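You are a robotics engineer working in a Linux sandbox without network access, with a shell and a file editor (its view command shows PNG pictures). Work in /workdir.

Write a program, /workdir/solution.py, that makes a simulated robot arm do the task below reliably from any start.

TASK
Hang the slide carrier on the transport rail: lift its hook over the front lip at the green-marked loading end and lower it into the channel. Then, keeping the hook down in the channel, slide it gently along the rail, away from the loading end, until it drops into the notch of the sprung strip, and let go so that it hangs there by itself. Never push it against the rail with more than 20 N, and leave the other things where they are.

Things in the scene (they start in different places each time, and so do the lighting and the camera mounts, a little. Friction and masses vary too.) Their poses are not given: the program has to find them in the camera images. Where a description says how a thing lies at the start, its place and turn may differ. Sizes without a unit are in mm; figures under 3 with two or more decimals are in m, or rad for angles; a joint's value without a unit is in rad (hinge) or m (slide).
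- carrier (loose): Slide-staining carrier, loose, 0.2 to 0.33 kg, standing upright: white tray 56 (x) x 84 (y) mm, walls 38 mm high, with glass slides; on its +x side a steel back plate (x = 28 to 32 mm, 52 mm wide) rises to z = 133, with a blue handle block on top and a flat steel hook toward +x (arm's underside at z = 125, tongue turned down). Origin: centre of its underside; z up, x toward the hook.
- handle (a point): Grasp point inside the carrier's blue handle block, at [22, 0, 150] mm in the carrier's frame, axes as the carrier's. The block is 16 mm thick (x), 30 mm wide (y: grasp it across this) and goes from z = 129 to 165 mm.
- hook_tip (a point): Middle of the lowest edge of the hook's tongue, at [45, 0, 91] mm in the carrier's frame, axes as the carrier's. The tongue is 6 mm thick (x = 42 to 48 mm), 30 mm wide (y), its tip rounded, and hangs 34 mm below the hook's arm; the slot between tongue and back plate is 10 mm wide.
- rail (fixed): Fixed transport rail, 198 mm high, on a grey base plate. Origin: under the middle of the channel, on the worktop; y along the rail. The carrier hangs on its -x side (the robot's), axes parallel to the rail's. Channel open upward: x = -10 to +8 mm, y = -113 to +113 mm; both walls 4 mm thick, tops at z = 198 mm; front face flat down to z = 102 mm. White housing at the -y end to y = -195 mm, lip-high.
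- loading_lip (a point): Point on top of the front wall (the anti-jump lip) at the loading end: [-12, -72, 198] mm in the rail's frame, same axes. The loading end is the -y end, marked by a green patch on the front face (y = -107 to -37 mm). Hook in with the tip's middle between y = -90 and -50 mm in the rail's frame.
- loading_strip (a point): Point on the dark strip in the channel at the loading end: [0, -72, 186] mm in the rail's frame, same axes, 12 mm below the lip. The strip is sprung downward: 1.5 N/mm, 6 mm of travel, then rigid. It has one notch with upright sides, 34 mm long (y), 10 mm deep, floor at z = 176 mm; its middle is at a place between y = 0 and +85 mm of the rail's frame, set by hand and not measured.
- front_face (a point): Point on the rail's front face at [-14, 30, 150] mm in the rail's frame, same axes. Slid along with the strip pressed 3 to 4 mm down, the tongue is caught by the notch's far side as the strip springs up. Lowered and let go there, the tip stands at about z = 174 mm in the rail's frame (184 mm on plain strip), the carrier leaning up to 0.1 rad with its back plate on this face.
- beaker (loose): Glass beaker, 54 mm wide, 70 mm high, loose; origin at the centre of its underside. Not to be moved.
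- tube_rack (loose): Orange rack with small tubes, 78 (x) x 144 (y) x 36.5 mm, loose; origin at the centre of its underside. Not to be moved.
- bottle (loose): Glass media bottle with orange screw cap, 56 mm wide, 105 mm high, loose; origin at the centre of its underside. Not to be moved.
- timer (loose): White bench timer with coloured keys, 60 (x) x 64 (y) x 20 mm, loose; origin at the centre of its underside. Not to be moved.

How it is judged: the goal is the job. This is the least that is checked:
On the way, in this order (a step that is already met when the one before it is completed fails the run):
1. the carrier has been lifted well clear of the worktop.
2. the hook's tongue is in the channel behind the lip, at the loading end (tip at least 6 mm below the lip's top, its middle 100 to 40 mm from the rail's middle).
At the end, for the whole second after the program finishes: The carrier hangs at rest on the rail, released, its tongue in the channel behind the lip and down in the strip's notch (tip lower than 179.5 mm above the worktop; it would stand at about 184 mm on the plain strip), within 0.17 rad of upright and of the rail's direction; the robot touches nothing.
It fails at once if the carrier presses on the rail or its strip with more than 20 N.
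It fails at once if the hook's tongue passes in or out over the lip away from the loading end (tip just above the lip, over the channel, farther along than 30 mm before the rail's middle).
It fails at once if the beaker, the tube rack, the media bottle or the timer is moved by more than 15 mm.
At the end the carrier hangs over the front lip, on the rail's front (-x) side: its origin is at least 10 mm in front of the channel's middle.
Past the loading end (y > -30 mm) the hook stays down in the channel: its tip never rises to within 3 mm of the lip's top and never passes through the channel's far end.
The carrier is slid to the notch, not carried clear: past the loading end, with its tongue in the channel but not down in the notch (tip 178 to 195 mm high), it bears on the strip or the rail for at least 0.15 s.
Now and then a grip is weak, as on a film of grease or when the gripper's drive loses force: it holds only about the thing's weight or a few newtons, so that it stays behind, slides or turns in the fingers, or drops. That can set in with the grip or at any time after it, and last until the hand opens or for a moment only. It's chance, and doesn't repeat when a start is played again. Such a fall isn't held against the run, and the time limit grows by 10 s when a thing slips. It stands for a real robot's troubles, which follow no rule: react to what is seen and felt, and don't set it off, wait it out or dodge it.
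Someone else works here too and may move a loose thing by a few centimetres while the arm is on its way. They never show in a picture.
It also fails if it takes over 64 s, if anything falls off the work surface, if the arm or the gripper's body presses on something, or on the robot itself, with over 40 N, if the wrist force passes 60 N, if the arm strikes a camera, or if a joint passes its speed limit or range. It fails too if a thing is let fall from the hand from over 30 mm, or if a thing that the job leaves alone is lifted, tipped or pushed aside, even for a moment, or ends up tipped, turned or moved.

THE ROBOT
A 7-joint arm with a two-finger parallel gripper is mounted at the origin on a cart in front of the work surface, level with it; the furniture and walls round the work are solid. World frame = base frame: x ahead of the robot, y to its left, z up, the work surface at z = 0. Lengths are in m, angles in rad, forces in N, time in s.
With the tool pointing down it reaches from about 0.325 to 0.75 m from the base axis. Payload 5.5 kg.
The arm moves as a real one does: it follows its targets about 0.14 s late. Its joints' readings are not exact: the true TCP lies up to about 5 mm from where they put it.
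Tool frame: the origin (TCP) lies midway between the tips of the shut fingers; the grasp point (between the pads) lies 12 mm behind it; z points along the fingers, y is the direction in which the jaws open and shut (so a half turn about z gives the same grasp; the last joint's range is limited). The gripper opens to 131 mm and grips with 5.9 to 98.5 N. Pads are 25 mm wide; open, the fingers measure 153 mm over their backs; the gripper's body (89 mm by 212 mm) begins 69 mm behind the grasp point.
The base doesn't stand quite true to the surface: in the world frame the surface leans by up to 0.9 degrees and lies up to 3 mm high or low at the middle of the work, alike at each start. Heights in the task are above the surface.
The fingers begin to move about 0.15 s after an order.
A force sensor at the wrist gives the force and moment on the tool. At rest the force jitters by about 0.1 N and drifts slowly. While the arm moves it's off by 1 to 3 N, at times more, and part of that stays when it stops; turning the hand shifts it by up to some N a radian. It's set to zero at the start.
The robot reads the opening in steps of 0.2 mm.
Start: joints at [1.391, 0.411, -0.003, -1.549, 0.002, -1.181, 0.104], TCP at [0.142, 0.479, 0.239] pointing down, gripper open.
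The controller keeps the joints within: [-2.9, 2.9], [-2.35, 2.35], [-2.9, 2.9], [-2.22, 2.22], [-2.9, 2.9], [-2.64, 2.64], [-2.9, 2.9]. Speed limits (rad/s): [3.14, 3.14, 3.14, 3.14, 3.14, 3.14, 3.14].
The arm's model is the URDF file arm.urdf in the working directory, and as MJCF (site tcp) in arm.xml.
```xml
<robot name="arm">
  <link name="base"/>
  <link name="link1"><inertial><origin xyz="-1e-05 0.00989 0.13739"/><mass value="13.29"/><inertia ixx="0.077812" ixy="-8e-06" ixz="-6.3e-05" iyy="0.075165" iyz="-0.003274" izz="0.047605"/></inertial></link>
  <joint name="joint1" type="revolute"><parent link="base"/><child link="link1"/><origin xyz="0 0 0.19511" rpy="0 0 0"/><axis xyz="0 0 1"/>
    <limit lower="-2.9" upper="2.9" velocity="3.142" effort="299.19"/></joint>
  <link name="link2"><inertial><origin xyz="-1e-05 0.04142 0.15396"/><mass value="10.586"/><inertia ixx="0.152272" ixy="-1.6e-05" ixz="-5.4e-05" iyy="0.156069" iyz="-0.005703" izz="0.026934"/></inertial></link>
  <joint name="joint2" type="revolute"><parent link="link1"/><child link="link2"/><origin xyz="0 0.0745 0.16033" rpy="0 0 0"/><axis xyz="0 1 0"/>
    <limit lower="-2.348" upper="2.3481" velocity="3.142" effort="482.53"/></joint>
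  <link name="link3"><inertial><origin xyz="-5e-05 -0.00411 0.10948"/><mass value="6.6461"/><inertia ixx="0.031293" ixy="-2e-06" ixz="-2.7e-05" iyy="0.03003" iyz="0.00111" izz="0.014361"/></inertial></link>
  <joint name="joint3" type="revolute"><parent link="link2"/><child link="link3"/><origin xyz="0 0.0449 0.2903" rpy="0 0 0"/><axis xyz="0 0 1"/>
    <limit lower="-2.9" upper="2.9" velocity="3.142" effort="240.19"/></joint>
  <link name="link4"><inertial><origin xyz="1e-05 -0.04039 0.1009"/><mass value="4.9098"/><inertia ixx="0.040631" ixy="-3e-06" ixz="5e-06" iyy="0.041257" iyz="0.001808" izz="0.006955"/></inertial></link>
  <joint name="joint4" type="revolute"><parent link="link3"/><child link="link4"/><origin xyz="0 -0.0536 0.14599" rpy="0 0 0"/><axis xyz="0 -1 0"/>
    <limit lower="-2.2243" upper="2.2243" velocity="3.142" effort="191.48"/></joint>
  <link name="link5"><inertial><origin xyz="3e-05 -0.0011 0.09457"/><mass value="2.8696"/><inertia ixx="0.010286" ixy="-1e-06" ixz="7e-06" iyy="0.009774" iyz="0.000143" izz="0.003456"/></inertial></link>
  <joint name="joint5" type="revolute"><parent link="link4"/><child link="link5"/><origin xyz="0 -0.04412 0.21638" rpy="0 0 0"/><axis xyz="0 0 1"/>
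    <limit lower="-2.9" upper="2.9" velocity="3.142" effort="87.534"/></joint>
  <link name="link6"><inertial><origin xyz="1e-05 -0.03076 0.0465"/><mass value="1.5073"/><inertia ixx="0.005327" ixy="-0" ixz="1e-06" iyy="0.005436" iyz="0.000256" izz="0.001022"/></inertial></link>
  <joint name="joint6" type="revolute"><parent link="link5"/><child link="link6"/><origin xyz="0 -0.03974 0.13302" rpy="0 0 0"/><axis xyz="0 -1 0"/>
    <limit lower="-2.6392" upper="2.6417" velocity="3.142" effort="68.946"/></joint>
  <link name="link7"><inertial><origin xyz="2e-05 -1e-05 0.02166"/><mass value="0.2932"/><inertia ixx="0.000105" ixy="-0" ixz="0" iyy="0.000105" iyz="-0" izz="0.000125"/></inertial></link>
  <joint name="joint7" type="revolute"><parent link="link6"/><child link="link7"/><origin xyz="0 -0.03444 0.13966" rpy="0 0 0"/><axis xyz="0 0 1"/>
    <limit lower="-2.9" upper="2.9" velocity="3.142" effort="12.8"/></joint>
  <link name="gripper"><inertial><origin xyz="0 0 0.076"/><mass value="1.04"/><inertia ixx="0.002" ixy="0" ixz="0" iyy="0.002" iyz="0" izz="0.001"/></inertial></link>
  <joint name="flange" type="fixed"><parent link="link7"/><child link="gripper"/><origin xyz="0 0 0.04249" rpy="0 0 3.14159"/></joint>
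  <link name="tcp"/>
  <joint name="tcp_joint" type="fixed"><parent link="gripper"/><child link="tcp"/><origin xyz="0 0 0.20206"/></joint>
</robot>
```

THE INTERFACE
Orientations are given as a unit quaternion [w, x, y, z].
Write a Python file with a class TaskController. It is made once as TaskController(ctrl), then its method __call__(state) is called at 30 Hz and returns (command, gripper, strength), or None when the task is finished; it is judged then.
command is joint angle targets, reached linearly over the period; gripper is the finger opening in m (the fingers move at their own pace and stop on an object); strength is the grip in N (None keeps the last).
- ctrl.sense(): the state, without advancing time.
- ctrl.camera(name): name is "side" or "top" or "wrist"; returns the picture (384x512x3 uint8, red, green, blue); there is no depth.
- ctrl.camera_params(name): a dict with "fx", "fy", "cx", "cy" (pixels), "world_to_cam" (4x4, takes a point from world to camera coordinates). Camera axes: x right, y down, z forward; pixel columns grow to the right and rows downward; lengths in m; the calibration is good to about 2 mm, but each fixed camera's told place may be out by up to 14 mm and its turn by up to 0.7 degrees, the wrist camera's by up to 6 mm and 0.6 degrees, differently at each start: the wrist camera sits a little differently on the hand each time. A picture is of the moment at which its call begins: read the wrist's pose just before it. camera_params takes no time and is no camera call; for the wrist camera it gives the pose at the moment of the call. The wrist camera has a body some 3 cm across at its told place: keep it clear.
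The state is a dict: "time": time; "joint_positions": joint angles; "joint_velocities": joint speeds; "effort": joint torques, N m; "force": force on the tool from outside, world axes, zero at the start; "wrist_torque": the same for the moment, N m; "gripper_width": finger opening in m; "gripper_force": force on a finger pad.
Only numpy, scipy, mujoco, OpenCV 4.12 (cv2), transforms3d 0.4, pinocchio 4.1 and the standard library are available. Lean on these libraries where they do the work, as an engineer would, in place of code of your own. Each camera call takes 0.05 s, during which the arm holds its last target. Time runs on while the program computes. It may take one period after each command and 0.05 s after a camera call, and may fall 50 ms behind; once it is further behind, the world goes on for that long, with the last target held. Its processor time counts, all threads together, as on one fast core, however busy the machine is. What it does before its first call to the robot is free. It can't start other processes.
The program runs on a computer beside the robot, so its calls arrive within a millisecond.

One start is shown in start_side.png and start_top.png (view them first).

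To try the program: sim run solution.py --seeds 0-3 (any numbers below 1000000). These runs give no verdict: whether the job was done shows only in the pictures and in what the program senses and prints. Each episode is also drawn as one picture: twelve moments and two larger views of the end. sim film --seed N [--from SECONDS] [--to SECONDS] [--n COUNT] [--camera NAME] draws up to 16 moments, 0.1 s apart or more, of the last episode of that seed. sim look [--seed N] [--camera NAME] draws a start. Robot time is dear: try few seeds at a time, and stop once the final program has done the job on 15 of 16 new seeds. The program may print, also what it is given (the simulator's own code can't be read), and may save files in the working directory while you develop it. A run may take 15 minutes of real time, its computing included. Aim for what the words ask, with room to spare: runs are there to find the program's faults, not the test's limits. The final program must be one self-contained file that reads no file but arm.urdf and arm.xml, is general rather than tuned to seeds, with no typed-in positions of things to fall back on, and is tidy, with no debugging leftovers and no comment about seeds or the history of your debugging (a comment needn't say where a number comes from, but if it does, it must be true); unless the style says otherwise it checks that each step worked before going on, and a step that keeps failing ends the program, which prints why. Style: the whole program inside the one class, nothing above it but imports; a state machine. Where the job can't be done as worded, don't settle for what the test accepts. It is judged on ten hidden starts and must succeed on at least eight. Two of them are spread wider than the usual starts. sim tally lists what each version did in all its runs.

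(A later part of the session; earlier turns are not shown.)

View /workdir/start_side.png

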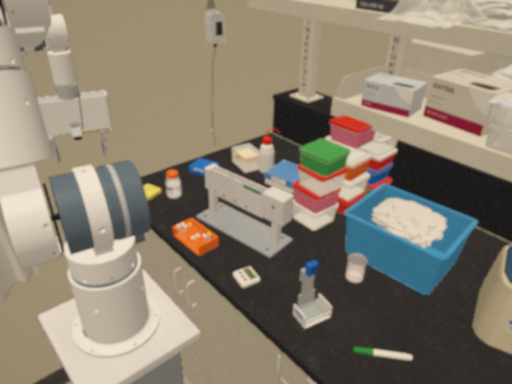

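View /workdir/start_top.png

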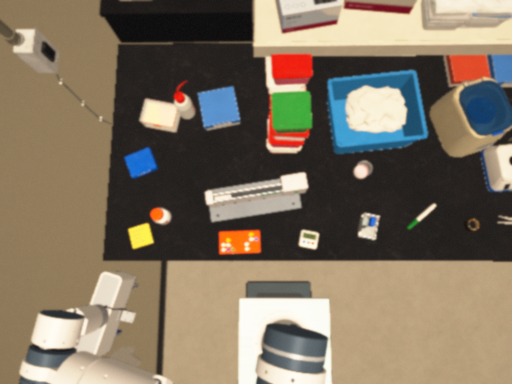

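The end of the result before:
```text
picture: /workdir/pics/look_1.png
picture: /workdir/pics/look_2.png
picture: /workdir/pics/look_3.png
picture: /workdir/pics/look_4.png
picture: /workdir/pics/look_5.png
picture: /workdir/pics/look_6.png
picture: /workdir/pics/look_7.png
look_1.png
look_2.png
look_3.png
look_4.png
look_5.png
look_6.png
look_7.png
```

```bash
cd /workdir; python3 -c "
import cv2,numpy as np
ims=[cv2.imread(f'pics/look_{i}.png') for i in range(1,8)]
print([i.shape for i in ims])
cv2.imwrite('m.png',np.vstack([np.hstack(ims[0:3]),np.hstack(ims[3:6])]))
"
```

View /workdir/m.png

View /workdir/pics/look_7.png

```text
[(384, 512, 3), (384, 512, 3), (384, 512, 3), (384, 512, 3), (384, 512, 3), (384, 512, 3), (384, 512, 3)]
```

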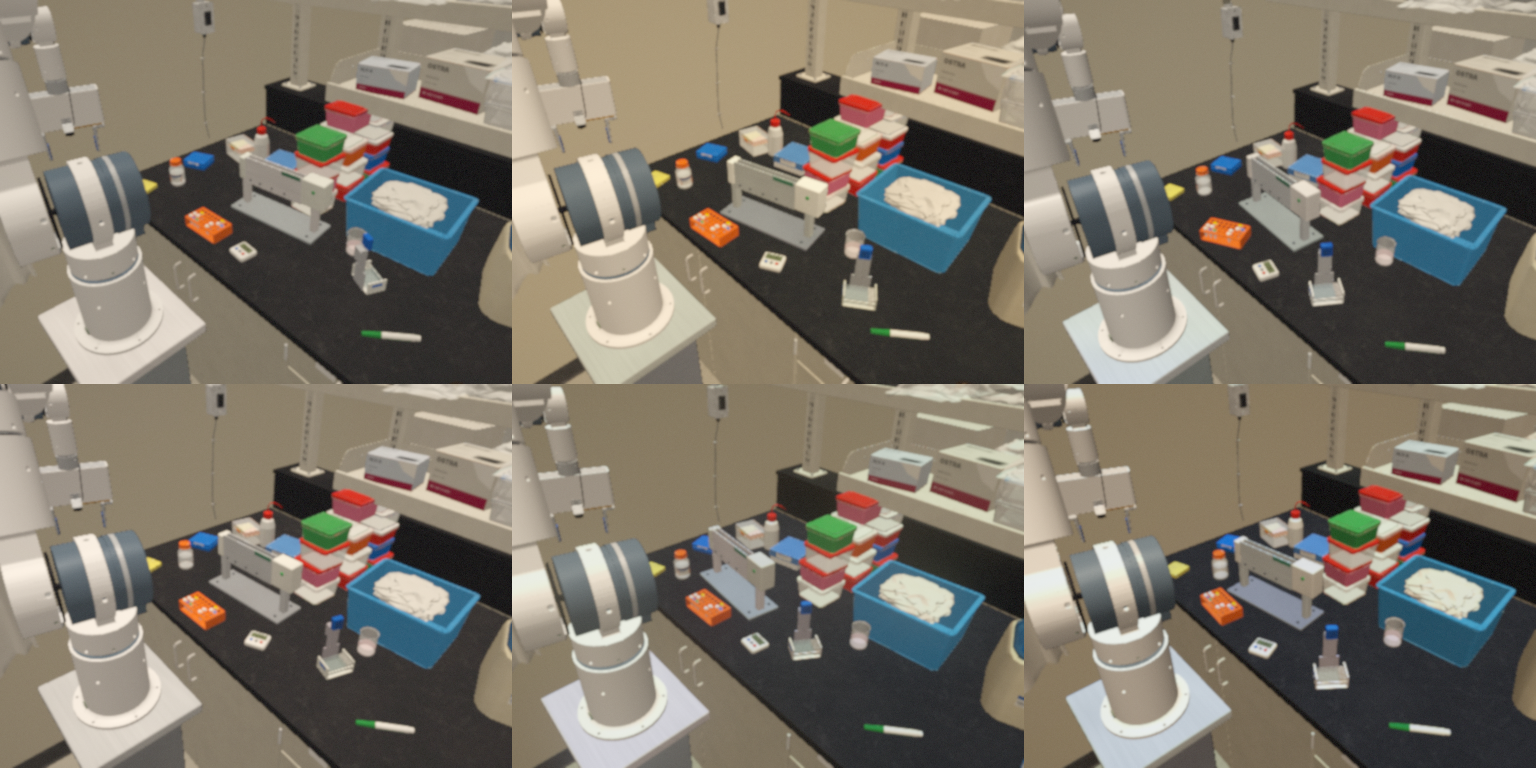

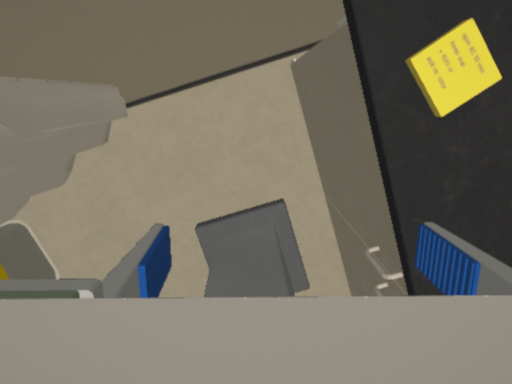

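```bash
cd /workdir; mkdir -p dev data; cat > dev/probe0.py <<'E'
import numpy as np, pickle, time, mujoco
class TaskController:
    def __init__(s, ctrl):
        s.c=ctrl
    def __call__(s, st):
        d={'st':st}
        for n in ('side','top','wrist'):
            d[n]=(s.c.camera(n), s.c.camera_params(n))
        print(st)
        for n in ('side','top','wrist'): print(n,d[n][1])
        pickle.dump(d,open(f'/workdir/data/p0_{time.time_ns()}.pkl','wb'))
        return None
E
sim run dev/probe0.py --seeds 0-1; ls data pics; for s in 0 1 2 3 4 5 6 7 8 9 10 11; do sim look --seed $s --camera top; done
```

```text
seed 0: ran (1.45 s)
  peaks (forces smoothed over 0.04 s; joint_speed as a share of its limit): {'wrist_N': 0.13, 'joint_speed': 0.0}
  printed:
    {'time': 0.0, 'joint_positions': array([ 1.39062089,  0.41148156, -0.00215573, -1.54924241,  0.0027393 ,
           -1.18109203,  0.10390546]), 'joint_velocities': array([-0.00129848, -0.00127408, -0.00115929,  0.00078394,  0.00117288,
            0.00331707,  0.00035482]), 'effort': array([ 8.34314219e-02, -8.37433725e+01, -4.77839493e+00,  2.99953711e+01,
           -1.89505084e+00, -1.22208986e-01,  1.19860489e-02]), 'force': array([0., 0., 0.]), 'wrist_torque': array([-0.00288043, -0.00186317, -0.00433262]), 'gripper_force': 0.0, 'gripper_width': 0.13113}
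    side {'fx': 419.65847078719526, 'fy': 419.65847078719526, 'cx': 253.97150776827624, 'cy': 189.8459833816267, 'world_to_cam': array([[ 0.73255415, -0.68037675, -0.02125785, -0.33171772],
           [-0.37390055, -0.37608587, -0.84779585,  0.31892332],
           [ 0.56882581,  0.62900469, -0.52989651,  1.05819028],
           [ 0.        ,  0.        ,  0.        ,  1.        ]])}
    top {'fx': 397.8257519290859, 'fy': 397.8257519290859, 'cx': 260.29969208771803, 'cy': 189.46920477007464, 'world_to_cam': array([[-0.00309446, -0.99997352,  0.00658736,  0.08103202],
           [-0.98523046,  0.0019209 , -0.17122278,  0.54724855],
           [ 0.17120559, -0.00701991, -0.98521032,  1.35923615],
           [ 0.        ,  0.        ,  0.        ,  1.        ]])}
    wrist {'fx': 361.31802891013007, 'fy': 361.31802891013007, 'cx': 248.21878020696545, 'cy': 187.9995032116199, 'world_to_cam': array([[ 0.95911084, -0.28302625, -0.00159402,  0.02460567],
           [-0.27417173, -0.93047349,  0.2429999 ,  0.45410281],
           [-0.07025854, -0.23262681, -0.970025  ,  0.54633651],
           [ 0.        ,  0.        ,  0.        ,  1.        ]])}
seed 1: ran (1.45 s)
  peaks (forces smoothed over 0.04 s; joint_speed as a share of its limit): {'wrist_N': 0.13, 'joint_speed': 0.0}
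  printed:
    {'time': 0.0, 'joint_positions': array([ 1.39062517,  0.41148548, -0.00216169, -1.54924667,  0.0027405 ,
           -1.18108073,  0.10389701]), 'joint_velocities': array([-0.0010268 , -0.00058411,  0.0023853 ,  0.00239118,  0.0014061 ,
            0.00190684,  0.00088709]), 'effort': array([ 8.51758724e-02, -8.37303921e+01, -4.77215480e+00,  3.00108228e+01,
           -1.88348810e+00, -1.17223615e-01,  1.17828112e-02]), 'force': array([0., 0., 0.]), 'wrist_torque': array([ 0.00427548, -0.00978209,  0.00289413]), 'gripper_force': 0.0, 'gripper_width': 0.13113}
    side {'fx': 419.65847078719526, 'fy': 419.65847078719526, 'cx': 253.97150776827624, 'cy': 189.8459833816267, 'world_to_cam': array([[ 0.73702962, -0.67584526, -0.00453068, -0.35101015],
           [-0.38078258, -0.40969786, -0.82894649,  0.30437467],
           [ 0.55838335,  0.61268332, -0.55930956,  1.06833265],
           [ 0.        ,  0.        ,  0.        ,  1.        ]])}
    top {'fx': 397.8257519290859, 'fy': 397.8257519290859, 'cx': 260.29969208771803, 'cy': 189.46920477007464, 'world_to_cam': array([[-0.01883206, -0.99981629,  0.00356853,  0.08229392],
           [-0.98885658,  0.01809822, -0.14776713,  0.50187893],
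           [ 0.1476754 , -0.00631152, -0.98901574,  1.36257807],
           [ 0.        ,  0.        ,  0.        ,  1.        ]])}
    wrist {'fx': 361.31802891013007, 'fy': 361.31802891013007, 'cx': 248.21878020696545, 'cy': 187.9995032116199, 'world_to_cam': array([[ 0.95911084, -0.28302625, -0.00159402,  0.02461003],
           [-0.27417173, -0.93047349,  0.2429999 ,  0.45410108],
           [-0.07025854, -0.23262681, -0.970025  ,  0.54634506],
           [ 0.        ,  0.        ,  0.        ,  1.        ]])}
2 run
data:
p0_1799221215661760416.pkl
p0_1799221215710936879.pkl

pics:
look_1.png
look_2.png
look_3.png
look_4.png
look_5.png
look_6.png
look_7.png
picture: /workdir/pics/look_8.png
picture: /workdir/pics/look_9.png
picture: /workdir/pics/look_10.png
picture: /workdir/pics/look_11.png
picture: /workdir/pics/look_12.png
picture: /workdir/pics/look_13.png
picture: /workdir/pics/look_14.png
picture: /workdir/pics/look_15.png
picture: /workdir/pics/look_16.png
picture: /workdir/pics/look_17.png
picture: /workdir/pics/look_18.png
picture: /workdir/pics/look_19.png
```

```bash
cd /workdir; python3 -c "
import cv2,numpy as np
ims=[cv2.imread(f'pics/look_{i}.png')[100:280,120:440] for i in range(8,20)]
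m=np.vstack([np.hstack(ims[i:i+3]) for i in range(0,12,3)])
cv2.imwrite('m.png',cv2.resize(m,None,fx=1.8,fy=1.8,interpolation=cv2.INTER_CUBIC))
import mujoco,pickle,glob
np.set_printoptions(precision=4,suppress=True)
m=mujoco.MjModel.from_xml_path('arm.xml');d=mujoco.MjData(m)
for f in glob.glob('data/p0*'):
  D=pickle.load(open(f,'rb'));d.qpos[:]=D['st']['joint_positions'];mujoco.mj_forward(m,d)
  T=np.eye(4);T[:3,:3]=d.site_xmat[0].reshape(3,3);T[:3,3]=d.site_xpos[0];print(T)
  print(np.linalg.inv(D['wrist'][1]['world_to_cam']@T))
  for n in ('top','side'): print(np.linalg.inv(D[n][1]['world_to_cam'])[:3,3])
"
```

View /workdir/m.png

```text
[[ 0.2832  0.9591 -0.0017  0.1409]
 [ 0.9591 -0.2832  0.0001  0.4797]
 [-0.0004 -0.0016 -1.      0.2382]
 [ 0.      0.      0.      1.    ]]
[[ 0.0001 -0.9701 -0.2426  0.0732]
 [ 1.      0.0001  0.0001 -0.0236]
 [-0.     -0.2426  0.9701 -0.1814]
 [ 0.      0.      0.      1.    ]]
[0.3067 0.0895 1.4323]
[-0.2397 -0.7714  0.8241]
[[ 0.2832  0.9591 -0.0017  0.1409]
 [ 0.9591 -0.2832  0.0001  0.4797]
 [-0.0004 -0.0016 -1.      0.2382]
 [ 0.      0.      0.      1.    ]]
[[ 0.0001 -0.9701 -0.2426  0.0732]
 [ 1.      0.0001  0.0001 -0.0236]
 [-0.     -0.2426  0.9701 -0.1814]
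 [ 0.      0.      0.      1.    ]]
[0.2966 0.0818 1.4215]
[-0.2219 -0.7671  0.8482]
```

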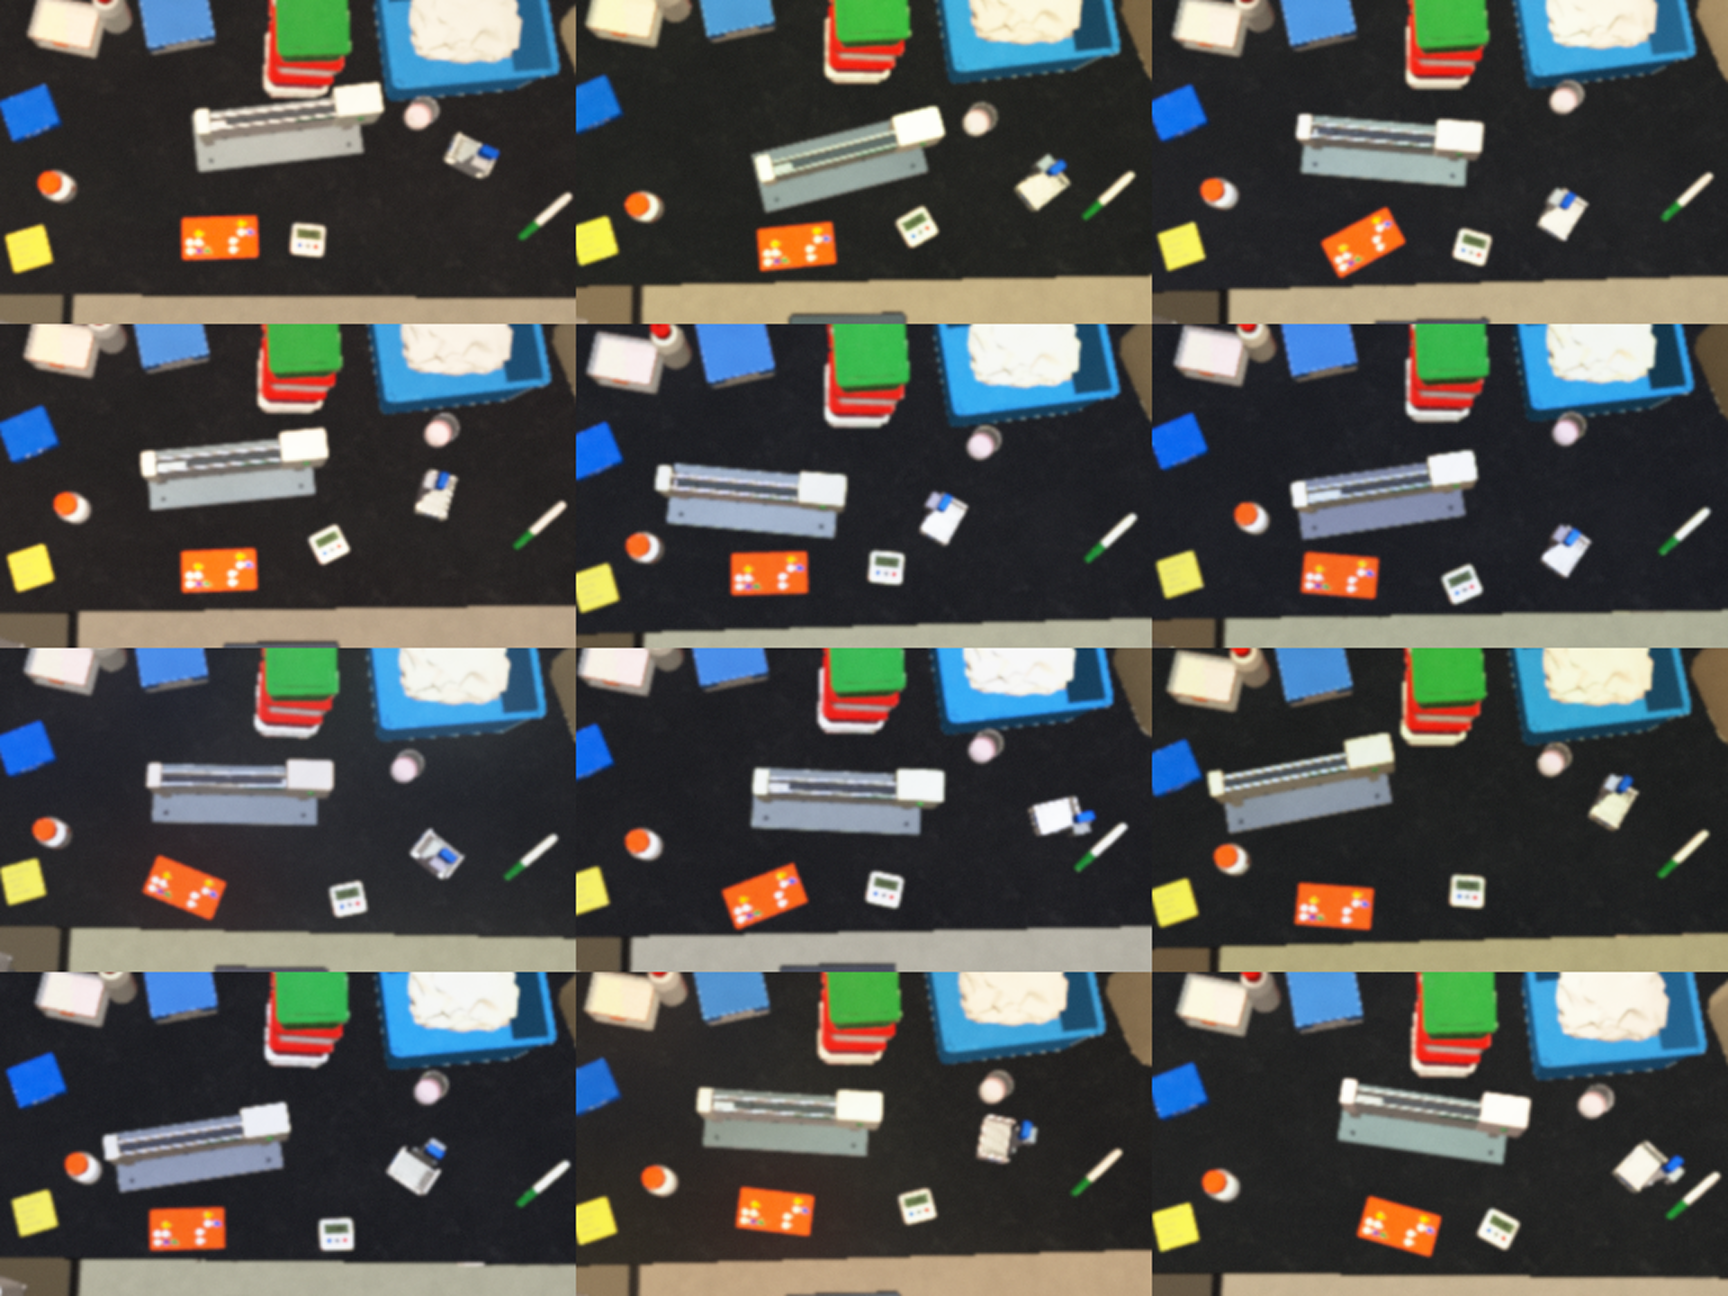

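```bash
cd /workdir; cat > dev/rect.py <<'E'
import cv2,numpy as np,pickle,glob
out=[]
for f in sorted(glob.glob('data/p0*')):
    D=pickle.load(open(f,'rb'));im,p=D['top']
    K=np.array([[p['fx'],0,p['cx']],[0,p['fy'],p['cy']],[0,0,1]]);P=K@p['world_to_cam'][:3]
    z=.198;r=.001
    A=np.array([[0,-r,.85],[-r,0,.5],[0,0,z],[0,0,1]])
    w=cv2.warpPerspective(im,P@A,(1100,560),flags=cv2.INTER_CUBIC|cv2.WARP_INVERSE_MAP)
    for x in range(0,1100,100): cv2.line(w,(x,0),(x,8),(255,255,0))
    for x in range(50,560,100): cv2.line(w,(0,x),(8,x),(255,255,0))
    out.append(w)
cv2.imwrite('m.png',np.vstack(out)[...,::-1])
E
python3 dev/rect.py
```

View /workdir/m.png

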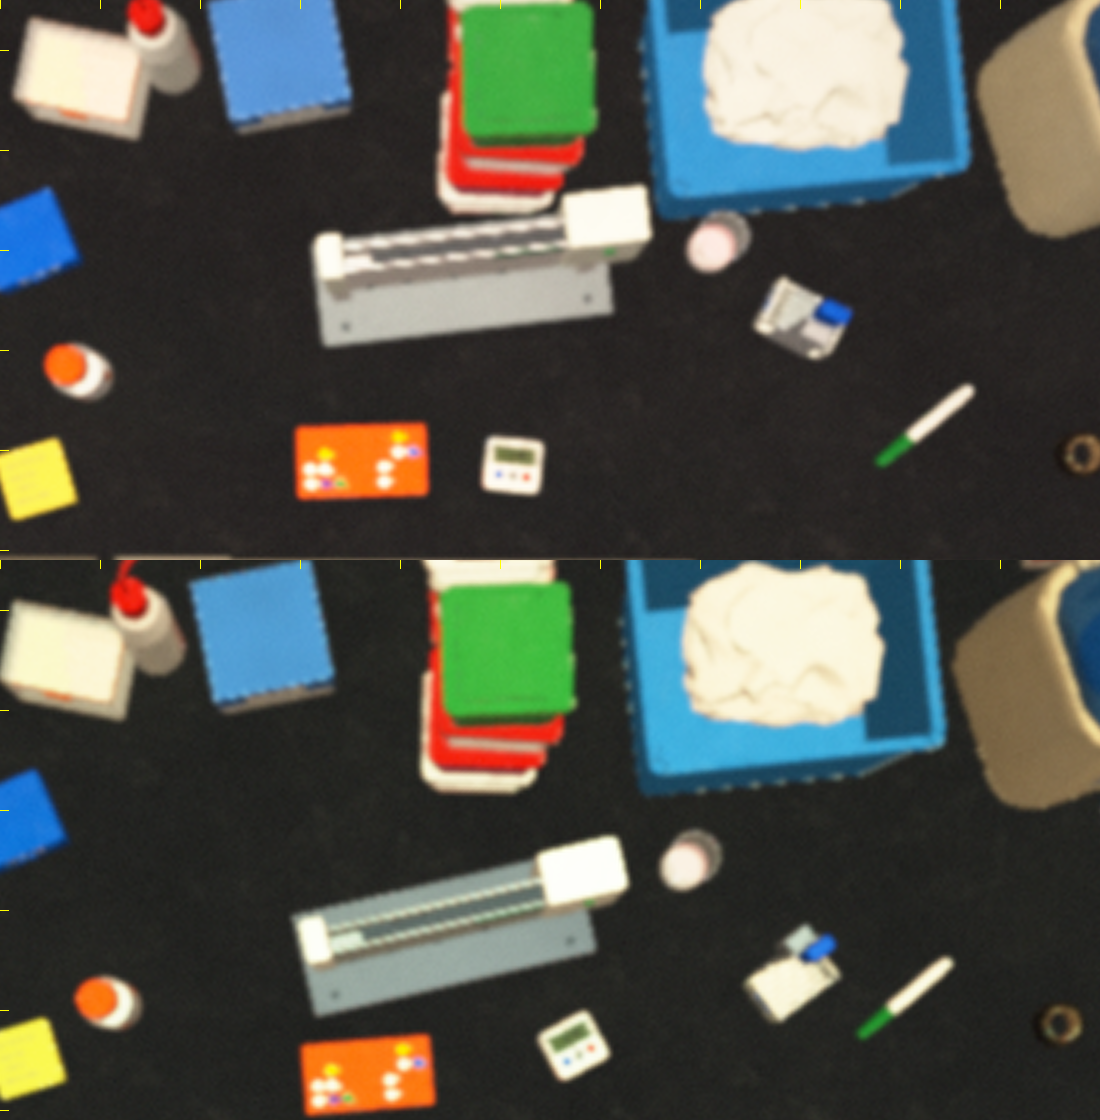

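```bash
cd /workdir; cat > dev/probe1.py <<'E'
import numpy as np, pickle, time, mujoco
from scipy.spatial.transform import Rotation as Rot
class TaskController:
    def __init__(s, ctrl):
        s.c=ctrl; s.m=mujoco.MjModel.from_xml_path('arm.xml'); s.d=mujoco.MjData(s.m)
        s.q=ctrl.sense()['joint_positions'].copy(); s.g=s.run(); s.log=[]; s.v=[]
    def fk(s,q):
        s.d.qpos[:]=q; mujoco.mj_kinematics(s.m,s.d); mujoco.mj_comPos(s.m,s.d)
        T=np.eye(4);T[:3,:3]=s.d.site_xmat[0].reshape(3,3);T[:3,3]=s.d.site_xpos[0];return T
    def ik(s,T,q):
        q=q.copy();J=np.zeros((6,7))
        for i in range(60):
            C=s.fk(q);e=np.r_[T[:3,3]-C[:3,3],Rot.from_matrix(T[:3,:3]@C[:3,:3].T).as_rotvec()]
            if np.linalg.norm(e)<1e-6:break
            mujoco.mj_jacSite(s.m,s.d,J[:3],J[3:],0);W=np.diag([1,1,.01,1,.2,1,1])
            dq=W@J.T@np.linalg.solve(J@W@J.T+1e-5*np.eye(6),e);q+=dq*min(1,.3/np.abs(dq).max())
        return q
    def pose(s,p,yaw,tilt=0):
        T=np.eye(4);T[:3,:3]=Rot.from_euler('ZYX',[yaw,tilt,np.pi]).as_matrix();T[:3,3]=p;return T
    def go(s,T):
        q0=s.q;q1=s.ik(T,q0);n=int(max(.7,np.abs(q1-q0).max()/.9)*30)
        for i in range(1,n+1):
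            u=i/n;s.q=q0+(q1-q0)*(10*u**3-15*u**4+6*u**5);yield
        for i in range(14):yield
        st=s.c.sense();p=s.c.camera_params('wrist');s.v.append((s.c.camera('wrist'),p,s.fk(st['joint_positions']),st['time']));print(np.round(s.q,2),np.round(st['force'],2))
    def run(s):
        first=s.c.camera_params('top')['world_to_cam'][1,3]>.52
        r,ry,h=((.604,.048),.11,(.545,-.346)) if first else ((.493,.065),.24,(.469,-.332))
        s.first=first
        R=Rot.from_euler('z',ry);r=np.r_[r,0];h=np.r_[h,0]
        yield from s.go(s.pose([.2,.45,.34],1.1))
        for o,y,t in (([-.03,.06,.33],0,0),([-.03,-.02,.27],0,0),([-.08,-.04,.26],0,-.35),([0,-.04,.28],-1.57,0),([-.03,-.1,.27],0,0)):
            yield from s.go(s.pose(r+R.apply(o),ry+y,t))
        for o,y,t in (([0,.06,.3],-.6,0),([0,0,.24],-.6,0),([0,0,.22],1.,0),([0,0,.22],2.,0),([0,0,.22],-2.2,0)):
            yield from s.go(s.pose(h+o,y,t))
    def __call__(s, st):
        s.log.append((st,s.q.copy()))
        try: next(s.g)
        except StopIteration:
            pickle.dump((s.v,s.log),open(f'/workdir/data/p1_{0 if s.first else 1}.pkl','wb'));return None
        return s.q,.131,None
E
sim run dev/probe1.py --seeds 0-1; python3 -c "
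import cv2,numpy as np,pickle
for k in (0,1):
  v,_=pickle.load(open(f'data/p1_{k}.pkl','rb'));ims=[x[0][:310] for x in v];ims.append(ims[0]*0)
  cv2.imwrite(f'm{k}.png',np.vstack([np.hstack(ims[i:i+3]) for i in range(0,12,3)])[...,::-1])
"
```

View /workdir/m0.png

View /workdir/m1.png

```text
seed 0: ran (20.28 s)
  peaks (forces smoothed over 0.04 s; joint_speed as a share of its limit): {'wrist_N': 3.78, 'joint_speed': 0.54}
  printed:
    [ 1.26  0.33 -0.   -1.36  0.   -1.45  0.16] [ 0.22  0.11 -0.16]
    [ 0.28  0.55 -0.01 -1.07  0.   -1.53  0.16] [ 0.74 -0.68 -0.17]
    [ 0.14  0.56 -0.01 -1.21  0.01 -1.37  0.02] [ 0.71 -0.75  0.04]
    [ 0.11  0.2  -0.01 -1.85  0.01 -0.74 -0.02] [ 0.85 -0.69  0.24]
    [ 0.11  0.64 -0.01 -1.05  0.01 -1.45  1.55] [ 0.08 -1.69 -0.02]
    [ 0.    0.59 -0.01 -1.16  0.   -1.39 -0.12] [ 0.77 -0.8  -0.05]
    [-0.39  0.65 -0.01 -0.97  0.01 -1.52  0.2 ] [ 0.88 -1.37 -0.25]
    [-0.48  0.75 -0.01 -0.96  0.01 -1.43  0.11] [ 0.54 -1.31 -0.12]
    [-0.48  0.76 -0.   -1.    0.   -1.38 -1.49] [0.34 0.03 0.2 ]
    [-0.48  0.76 -0.   -1.    0.   -1.38 -2.48] [-0.51  0.03  0.06]
    [-0.49  0.76  0.01 -1.01 -0.01 -1.38 -4.56] [-0.88 -0.45 -0.12]
seed 1: ran (20.32 s)
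  peaks (forces smoothed over 0.04 s; joint_speed as a share of its limit): {'wrist_N': 3.49, 'joint_speed': 0.54}
  printed:
    [ 1.26  0.33 -0.   -1.36  0.   -1.45  0.16] [-0.23  0.19 -0.07]
    [ 0.37  0.28 -0.01 -1.47  0.   -1.39  0.12] [-0.54  0.27  0.06]
    [ 0.2   0.32 -0.01 -1.58  0.   -1.23 -0.05] [-0.48  0.11 -0.17]
    [ 0.11 -0.02 -0.01 -2.09  0.07 -0.73 -0.19] [-0.7   0.14 -0.06]
    [ 0.16  0.39 -0.01 -1.46  0.   -1.29  1.48] [-0.81  0.71  0.21]
    [ 0.03  0.36 -0.01 -1.52  0.   -1.25 -0.22] [-0.4   0.08  0.14]
    [-0.42  0.47 -0.01 -1.28  0.   -1.4   0.17] [-0.96  0.12  0.15]
    [-0.52  0.58 -0.01 -1.28  0.01 -1.29  0.07] [-0.87  0.34  0.06]
    [-0.52  0.59 -0.   -1.31  0.   -1.24 -1.53] [-0.11 -0.1   0.04]
    [-0.52  0.59  0.   -1.32 -0.   -1.24 -2.52] [0.4  0.41 0.12]
    [-0.53  0.58  0.01 -1.32 -0.01 -1.24 -4.6 ] [0.41 0.59 0.03]
seed 0 drawn, picture: /workdir/pics/film_4_0.png
seed 1 drawn, picture: /workdir/pics/film_4_1.png
2 run
```

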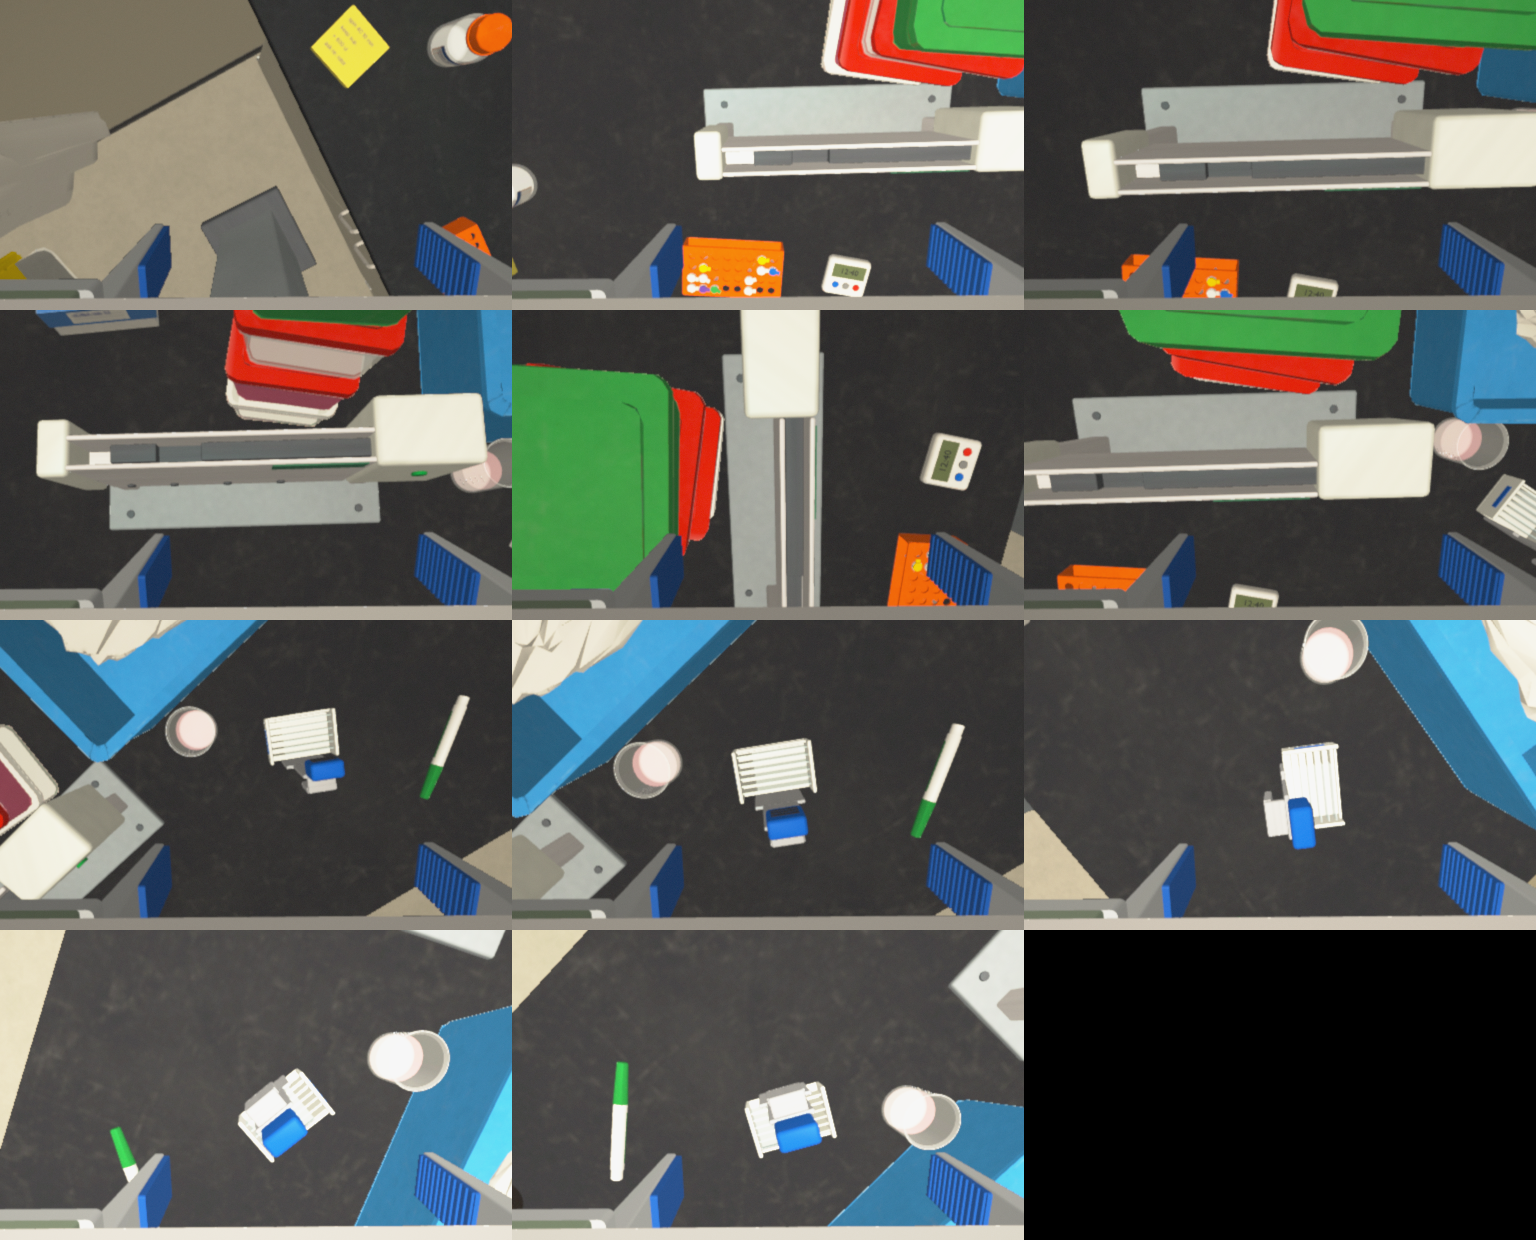

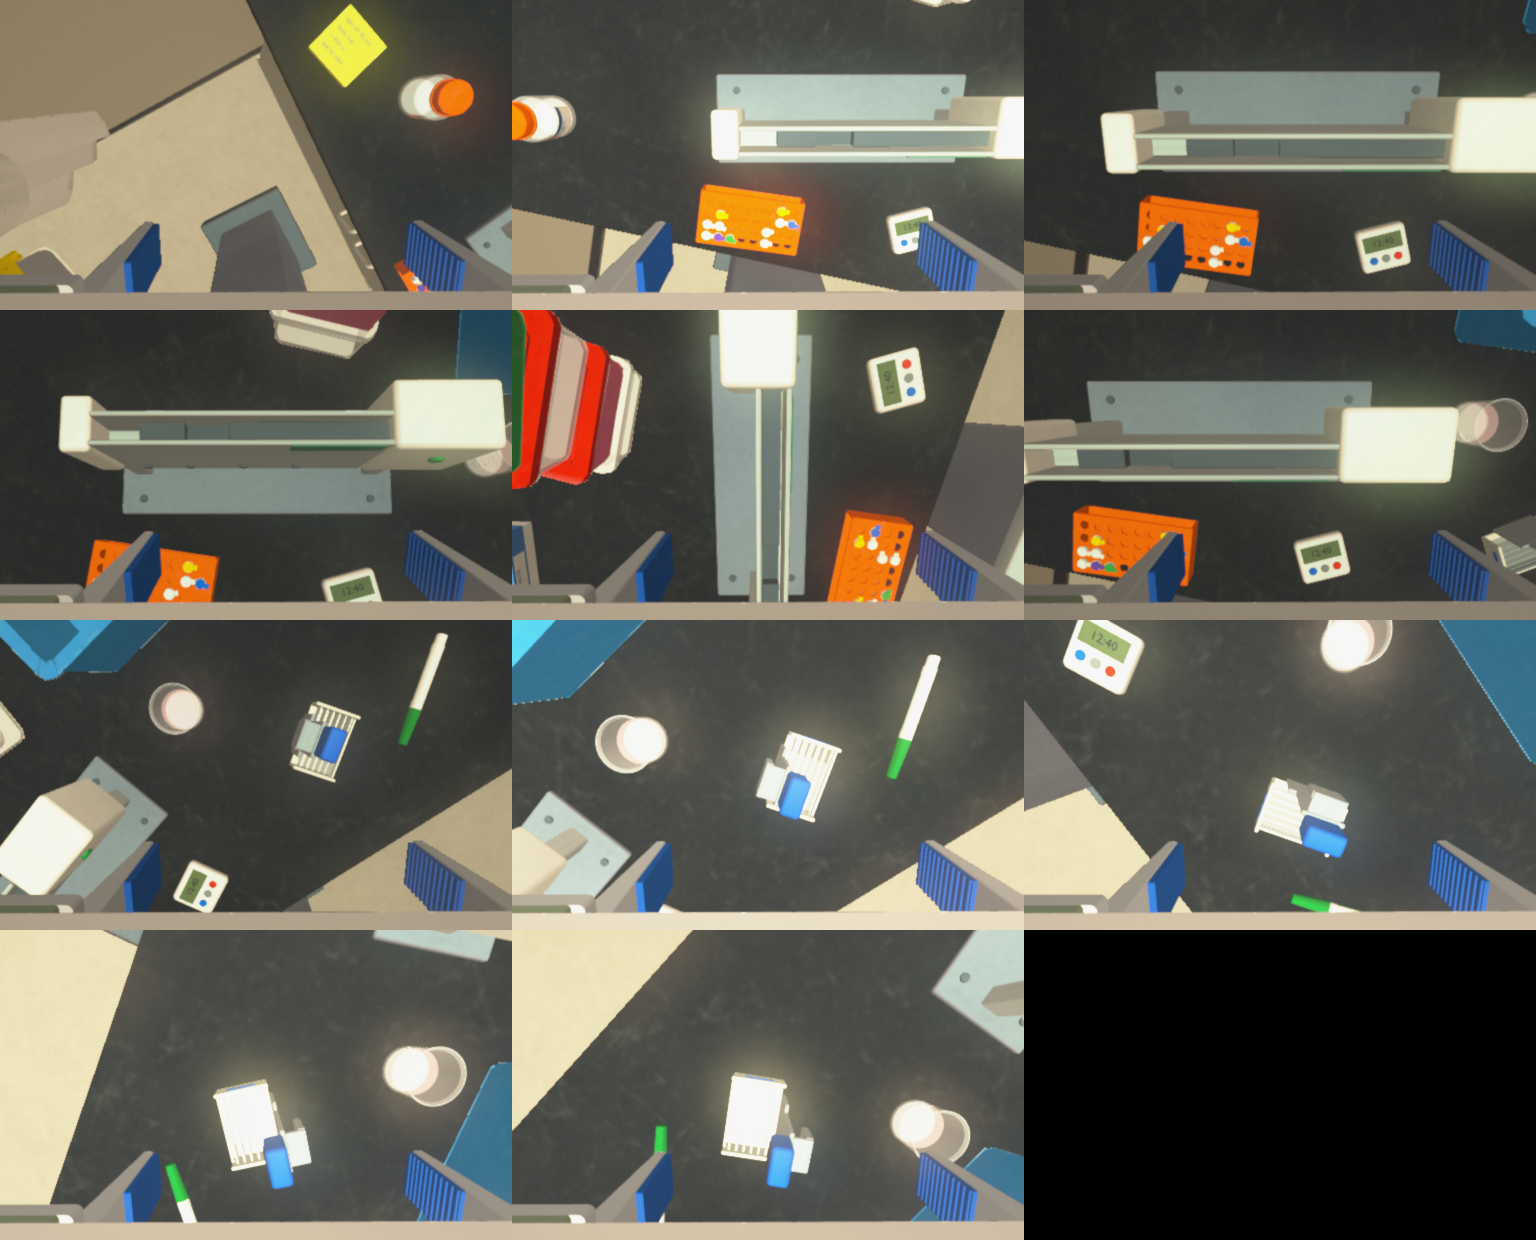

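```bash
cd /workdir; cat > dev/z.py <<'E'
import cv2,numpy as np,pickle
def proj(p,X):
    c=X@p['world_to_cam'][:3,:3].T+p['world_to_cam'][:3,3];return c[:,:2]/c[:,2:]*p['fx']+[p['cx'],p['cy']]
rows=[]
for k in (0,1):
    v,log=pickle.load(open(f'data/p1_{k}.pkl','rb'))
    im,p,T,t=v[8];S=5
    big=cv2.resize(im,None,fx=S,fy=S,interpolation=cv2.INTER_CUBIC)
    for s in (-1,1):
        X=np.array([[.0125,s*.0655,0],[-.0125,s*.0655,0],[-.0125,s*.0655,-.024],[.0125,s*.0655,-.024]])@T[:3,:3].T+T[:3,3]
        cv2.polylines(big,[np.int32((proj(p,X)+.5)*S)],True,(255,255,0))
    r=[big[205*S:305*S,100*S:200*S],big[205*S:305*S,395*S:495*S]]
    for i in (7,10):
        b=cv2.resize(v[i][0][110:235,205:330],None,fx=4,fy=4,interpolation=cv2.INTER_CUBIC);r.append(b)
    rows.append(np.hstack(r))
    np.set_printoptions(precision=2,suppress=True,linewidth=150)
    if k==0:
      for st,q in log[30:150:3]: print(round(st['time'],2),st['force'],st['wrist_torque'],np.abs(st['joint_velocities']).max().round(2),((q-st['joint_positions'])*1000))
cv2.imwrite('m.png',np.vstack(rows)[...,::-1])
E
python3 dev/z.py; python3 -c "import matplotlib"
```

View /workdir/m.png

```text
1.0 [ 0.29  0.07 -0.12] [ 0.01 -0.03 -0.  ] 0.01 [-1.38  0.57 -0.33  0.94 -1.89 -0.79  0.38]
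1.1 [ 0.2 -0.  -0.1] [-0.01 -0.01 -0.  ] 0.01 [-1.39  0.56 -0.35  0.59 -1.25 -0.36  0.21]
1.25 [ 0.22 -0.02 -0.16] [-0.01 -0.01  0.01] 0.0 [-0.89  0.58 -0.32  0.36 -0.55 -0.16  0.1 ]
1.35 [-0.14  0.05 -0.27] [-0.01  0.03  0.  ] 0.02 [-15.63   3.93  -0.59   4.73  -0.4   -1.33   0.1 ]
1.45 [-2.09  0.12 -0.49] [ 0.06  0.2  -0.  ] 0.22 [-61.88  16.1   -1.67  18.15  -0.58  -4.94   0.17]
1.55 [-2.78  1.66  0.58] [0.09 0.26 0.01] 0.63 [-125.12   32.85   -2.51   35.47   -0.25   -9.94    0.27]
1.65 [-2.27  2.63  1.35] [0.17 0.25 0.01] 1.1 [-184.78   45.36   -3.71   52.98    0.2   -15.08    0.35]
1.75 [-1.2   3.5  -0.22] [ 0.25  0.12 -0.  ] 1.48 [-223.72   52.73   -4.7    64.53    0.93  -18.82    0.38]
1.85 [ 1.86  1.75 -0.59] [ 0.21 -0.08 -0.  ] 1.69 [-232.45   53.54   -5.38   67.62    1.8   -20.18    0.35]
1.95 [ 4.46  0.49 -0.7 ] [ 0.08 -0.24 -0.  ] 1.66 [-208.77   47.62   -5.69   61.68    2.62  -18.7     0.29]
2.05 [ 5.04 -1.18  0.29] [-0.14 -0.29 -0.02] 1.42 [-157.91   36.35   -4.01   48.02    3.32  -14.71    0.19]
2.15 [ 2.16 -2.63 -0.69] [-0.29 -0.26 -0.02] 1.0 [-92.41  22.46  -2.06  29.9    3.73  -9.19   0.09]
2.25 [ 2.55 -3.95  0.53] [-0.36 -0.17 -0.01] 0.52 [-32.29   9.86  -1.15  12.73   3.8   -4.     0.01]
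2.35 [ 1.54 -2.79 -0.35] [-0.26 -0.11 -0.  ] 0.13 [-1.84  3.52 -1.48  3.3   3.56 -1.16 -0.  ]
2.45 [ 0.63 -0.22 -0.17] [-0.02 -0.05 -0.01] 0.03 [ 0.3   2.59 -2.38  0.86  3.12 -0.31  0.03]
2.55 [ 0.8  -1.27 -0.01] [-0.09 -0.06 -0.01] 0.02 [ 0.72  2.27 -2.11  0.29  3.27 -0.09  0.03]
2.65 [ 0.98 -0.24 -0.1 ] [ 0.01 -0.04 -0.  ] 0.02 [ 0.05  1.49 -1.51  0.21  1.92 -0.03  0.04]
2.75 [ 0.74 -0.68 -0.17] [-0.06 -0.04 -0.01] 0.0 [ 0.01  0.77 -0.88  0.17  1.21 -0.01  0.04]
2.9 [ 0.94 -0.78 -0.08] [-0.03 -0.06 -0.  ] 0.0 [-3.35  0.73 -0.41 -3.25  0.62  3.74 -3.21]
3.0 [ 0.01 -0.97  0.21] [-0.04  0.03 -0.03] 0.04 [-20.04   2.6   -0.41 -20.63   0.46  23.22 -19.95]
3.1 [1.17 1.89 1.76] [ 0.14 -0.04 -0.  ] 0.25 [-41.86   5.99  -1.06 -42.43   0.02  42.62 -36.24]
3.2 [ 0.41 -0.44  0.15] [ 0.01 -0.03 -0.01] 0.36 [-50.42   6.48  -0.99 -50.31   0.29  54.3  -46.71]
3.3 [ 1.13 -1.01 -0.27] [-0.03 -0.06 -0.01] 0.39 [-45.54   5.21  -0.39 -46.8    0.52  51.68 -44.77]
3.4 [ 0.53 -1.98 -0.24] [-0.12 -0.06 -0.01] 0.31 [-28.57   2.59   0.6  -31.12   0.73  35.12 -30.77]
3.5 [ 1.11 -1.61 -1.3 ] [-0.16 -0.05 -0.01] 0.17 [ -9.31  -0.09   0.94 -12.15   0.77  14.58 -12.95]
3.6 [ 0.53 -1.1  -0.64] [-0.09 -0.04 -0.01] 0.05 [-1.62 -0.48  0.73 -3.68  0.34  4.47 -3.97]
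3.7 [ 0.78 -0.41  0.02] [-0.01 -0.06 -0.  ] 0.01 [-1.61 -0.29  0.41 -2.07 -0.24  1.45 -1.22]
3.8 [ 0.77 -0.84 -0.03] [-0.05 -0.05 -0.  ] 0.01 [-1.36 -0.29  0.57 -1.16 -0.16  0.64 -0.43]
3.9 [ 0.8  -0.65 -0.22] [-0.03 -0.04  0.  ] 0.0 [-1.57 -0.31  0.43 -0.67 -0.23  0.28 -0.18]
4.05 [ 0.76 -0.53 -0.04] [-0.02 -0.06  0.  ] 0.01 [-1.16 -0.67  0.45 -0.97 -0.21  0.75 -0.12]
4.15 [ 0.75 -0.61  0.72] [-0.03 -0.05 -0.02] 0.08 [ -2.19 -18.63   0.32 -31.64   0.24  30.19  -2.18]
4.25 [ 1.81 -0.52 -0.47] [ 0.01 -0.11 -0.01] 0.51 [  -5.85  -70.19   -0.96 -108.71    1.22  103.72   -7.38]
4.35 [ 2.24 -0.73 -0.29] [-0.02 -0.11 -0.  ] 1.1 [  -9.7  -117.72   -1.65 -186.98    2.49  178.79  -12.73]
4.45 [ 2.26  0.06 -0.51] [-0.04  0.01 -0.  ] 1.54 [ -11.37 -134.25   -2.27 -218.92    2.8   210.12  -15.01]
4.55 [ 1.56  0.16 -0.41] [-0.08  0.21 -0.01] 1.54 [  -9.75 -110.9    -2.24 -185.37    2.5   180.25  -12.93]
4.65 [ 0.02 -1.2  -0.08] [-0.12  0.42 -0.02] 1.1 [  -5.81  -60.33   -0.44 -104.17    1.47  105.29   -7.61]
4.75 [-0.97 -1.57  0.54] [-0.11  0.5  -0.03] 0.47 [ -2.12 -16.1    0.56 -31.06   0.58  36.42  -2.67]
4.85 [ 0.29 -0.9   0.13] [-0.08  0.43 -0.01] 0.13 [-0.67 -2.66  0.22 -6.66  0.36 10.31 -0.74]
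4.95 [ 1.   -0.47 -0.09] [-0.08  0.38 -0.01] 0.03 [-0.11 -2.61 -0.02 -2.82  0.25  2.94 -0.2 ]
5.05 [ 0.79 -0.65  0.35] [-0.08  0.37 -0.01] 0.01 [-0.07 -2.37  0.04 -1.72  0.2   1.01 -0.05]
Traceback (most recent call last):
  File "<string>", line 1, in <module>
    import matplotlib
ModuleNotFoundError: No module named 'matplotlib'
```

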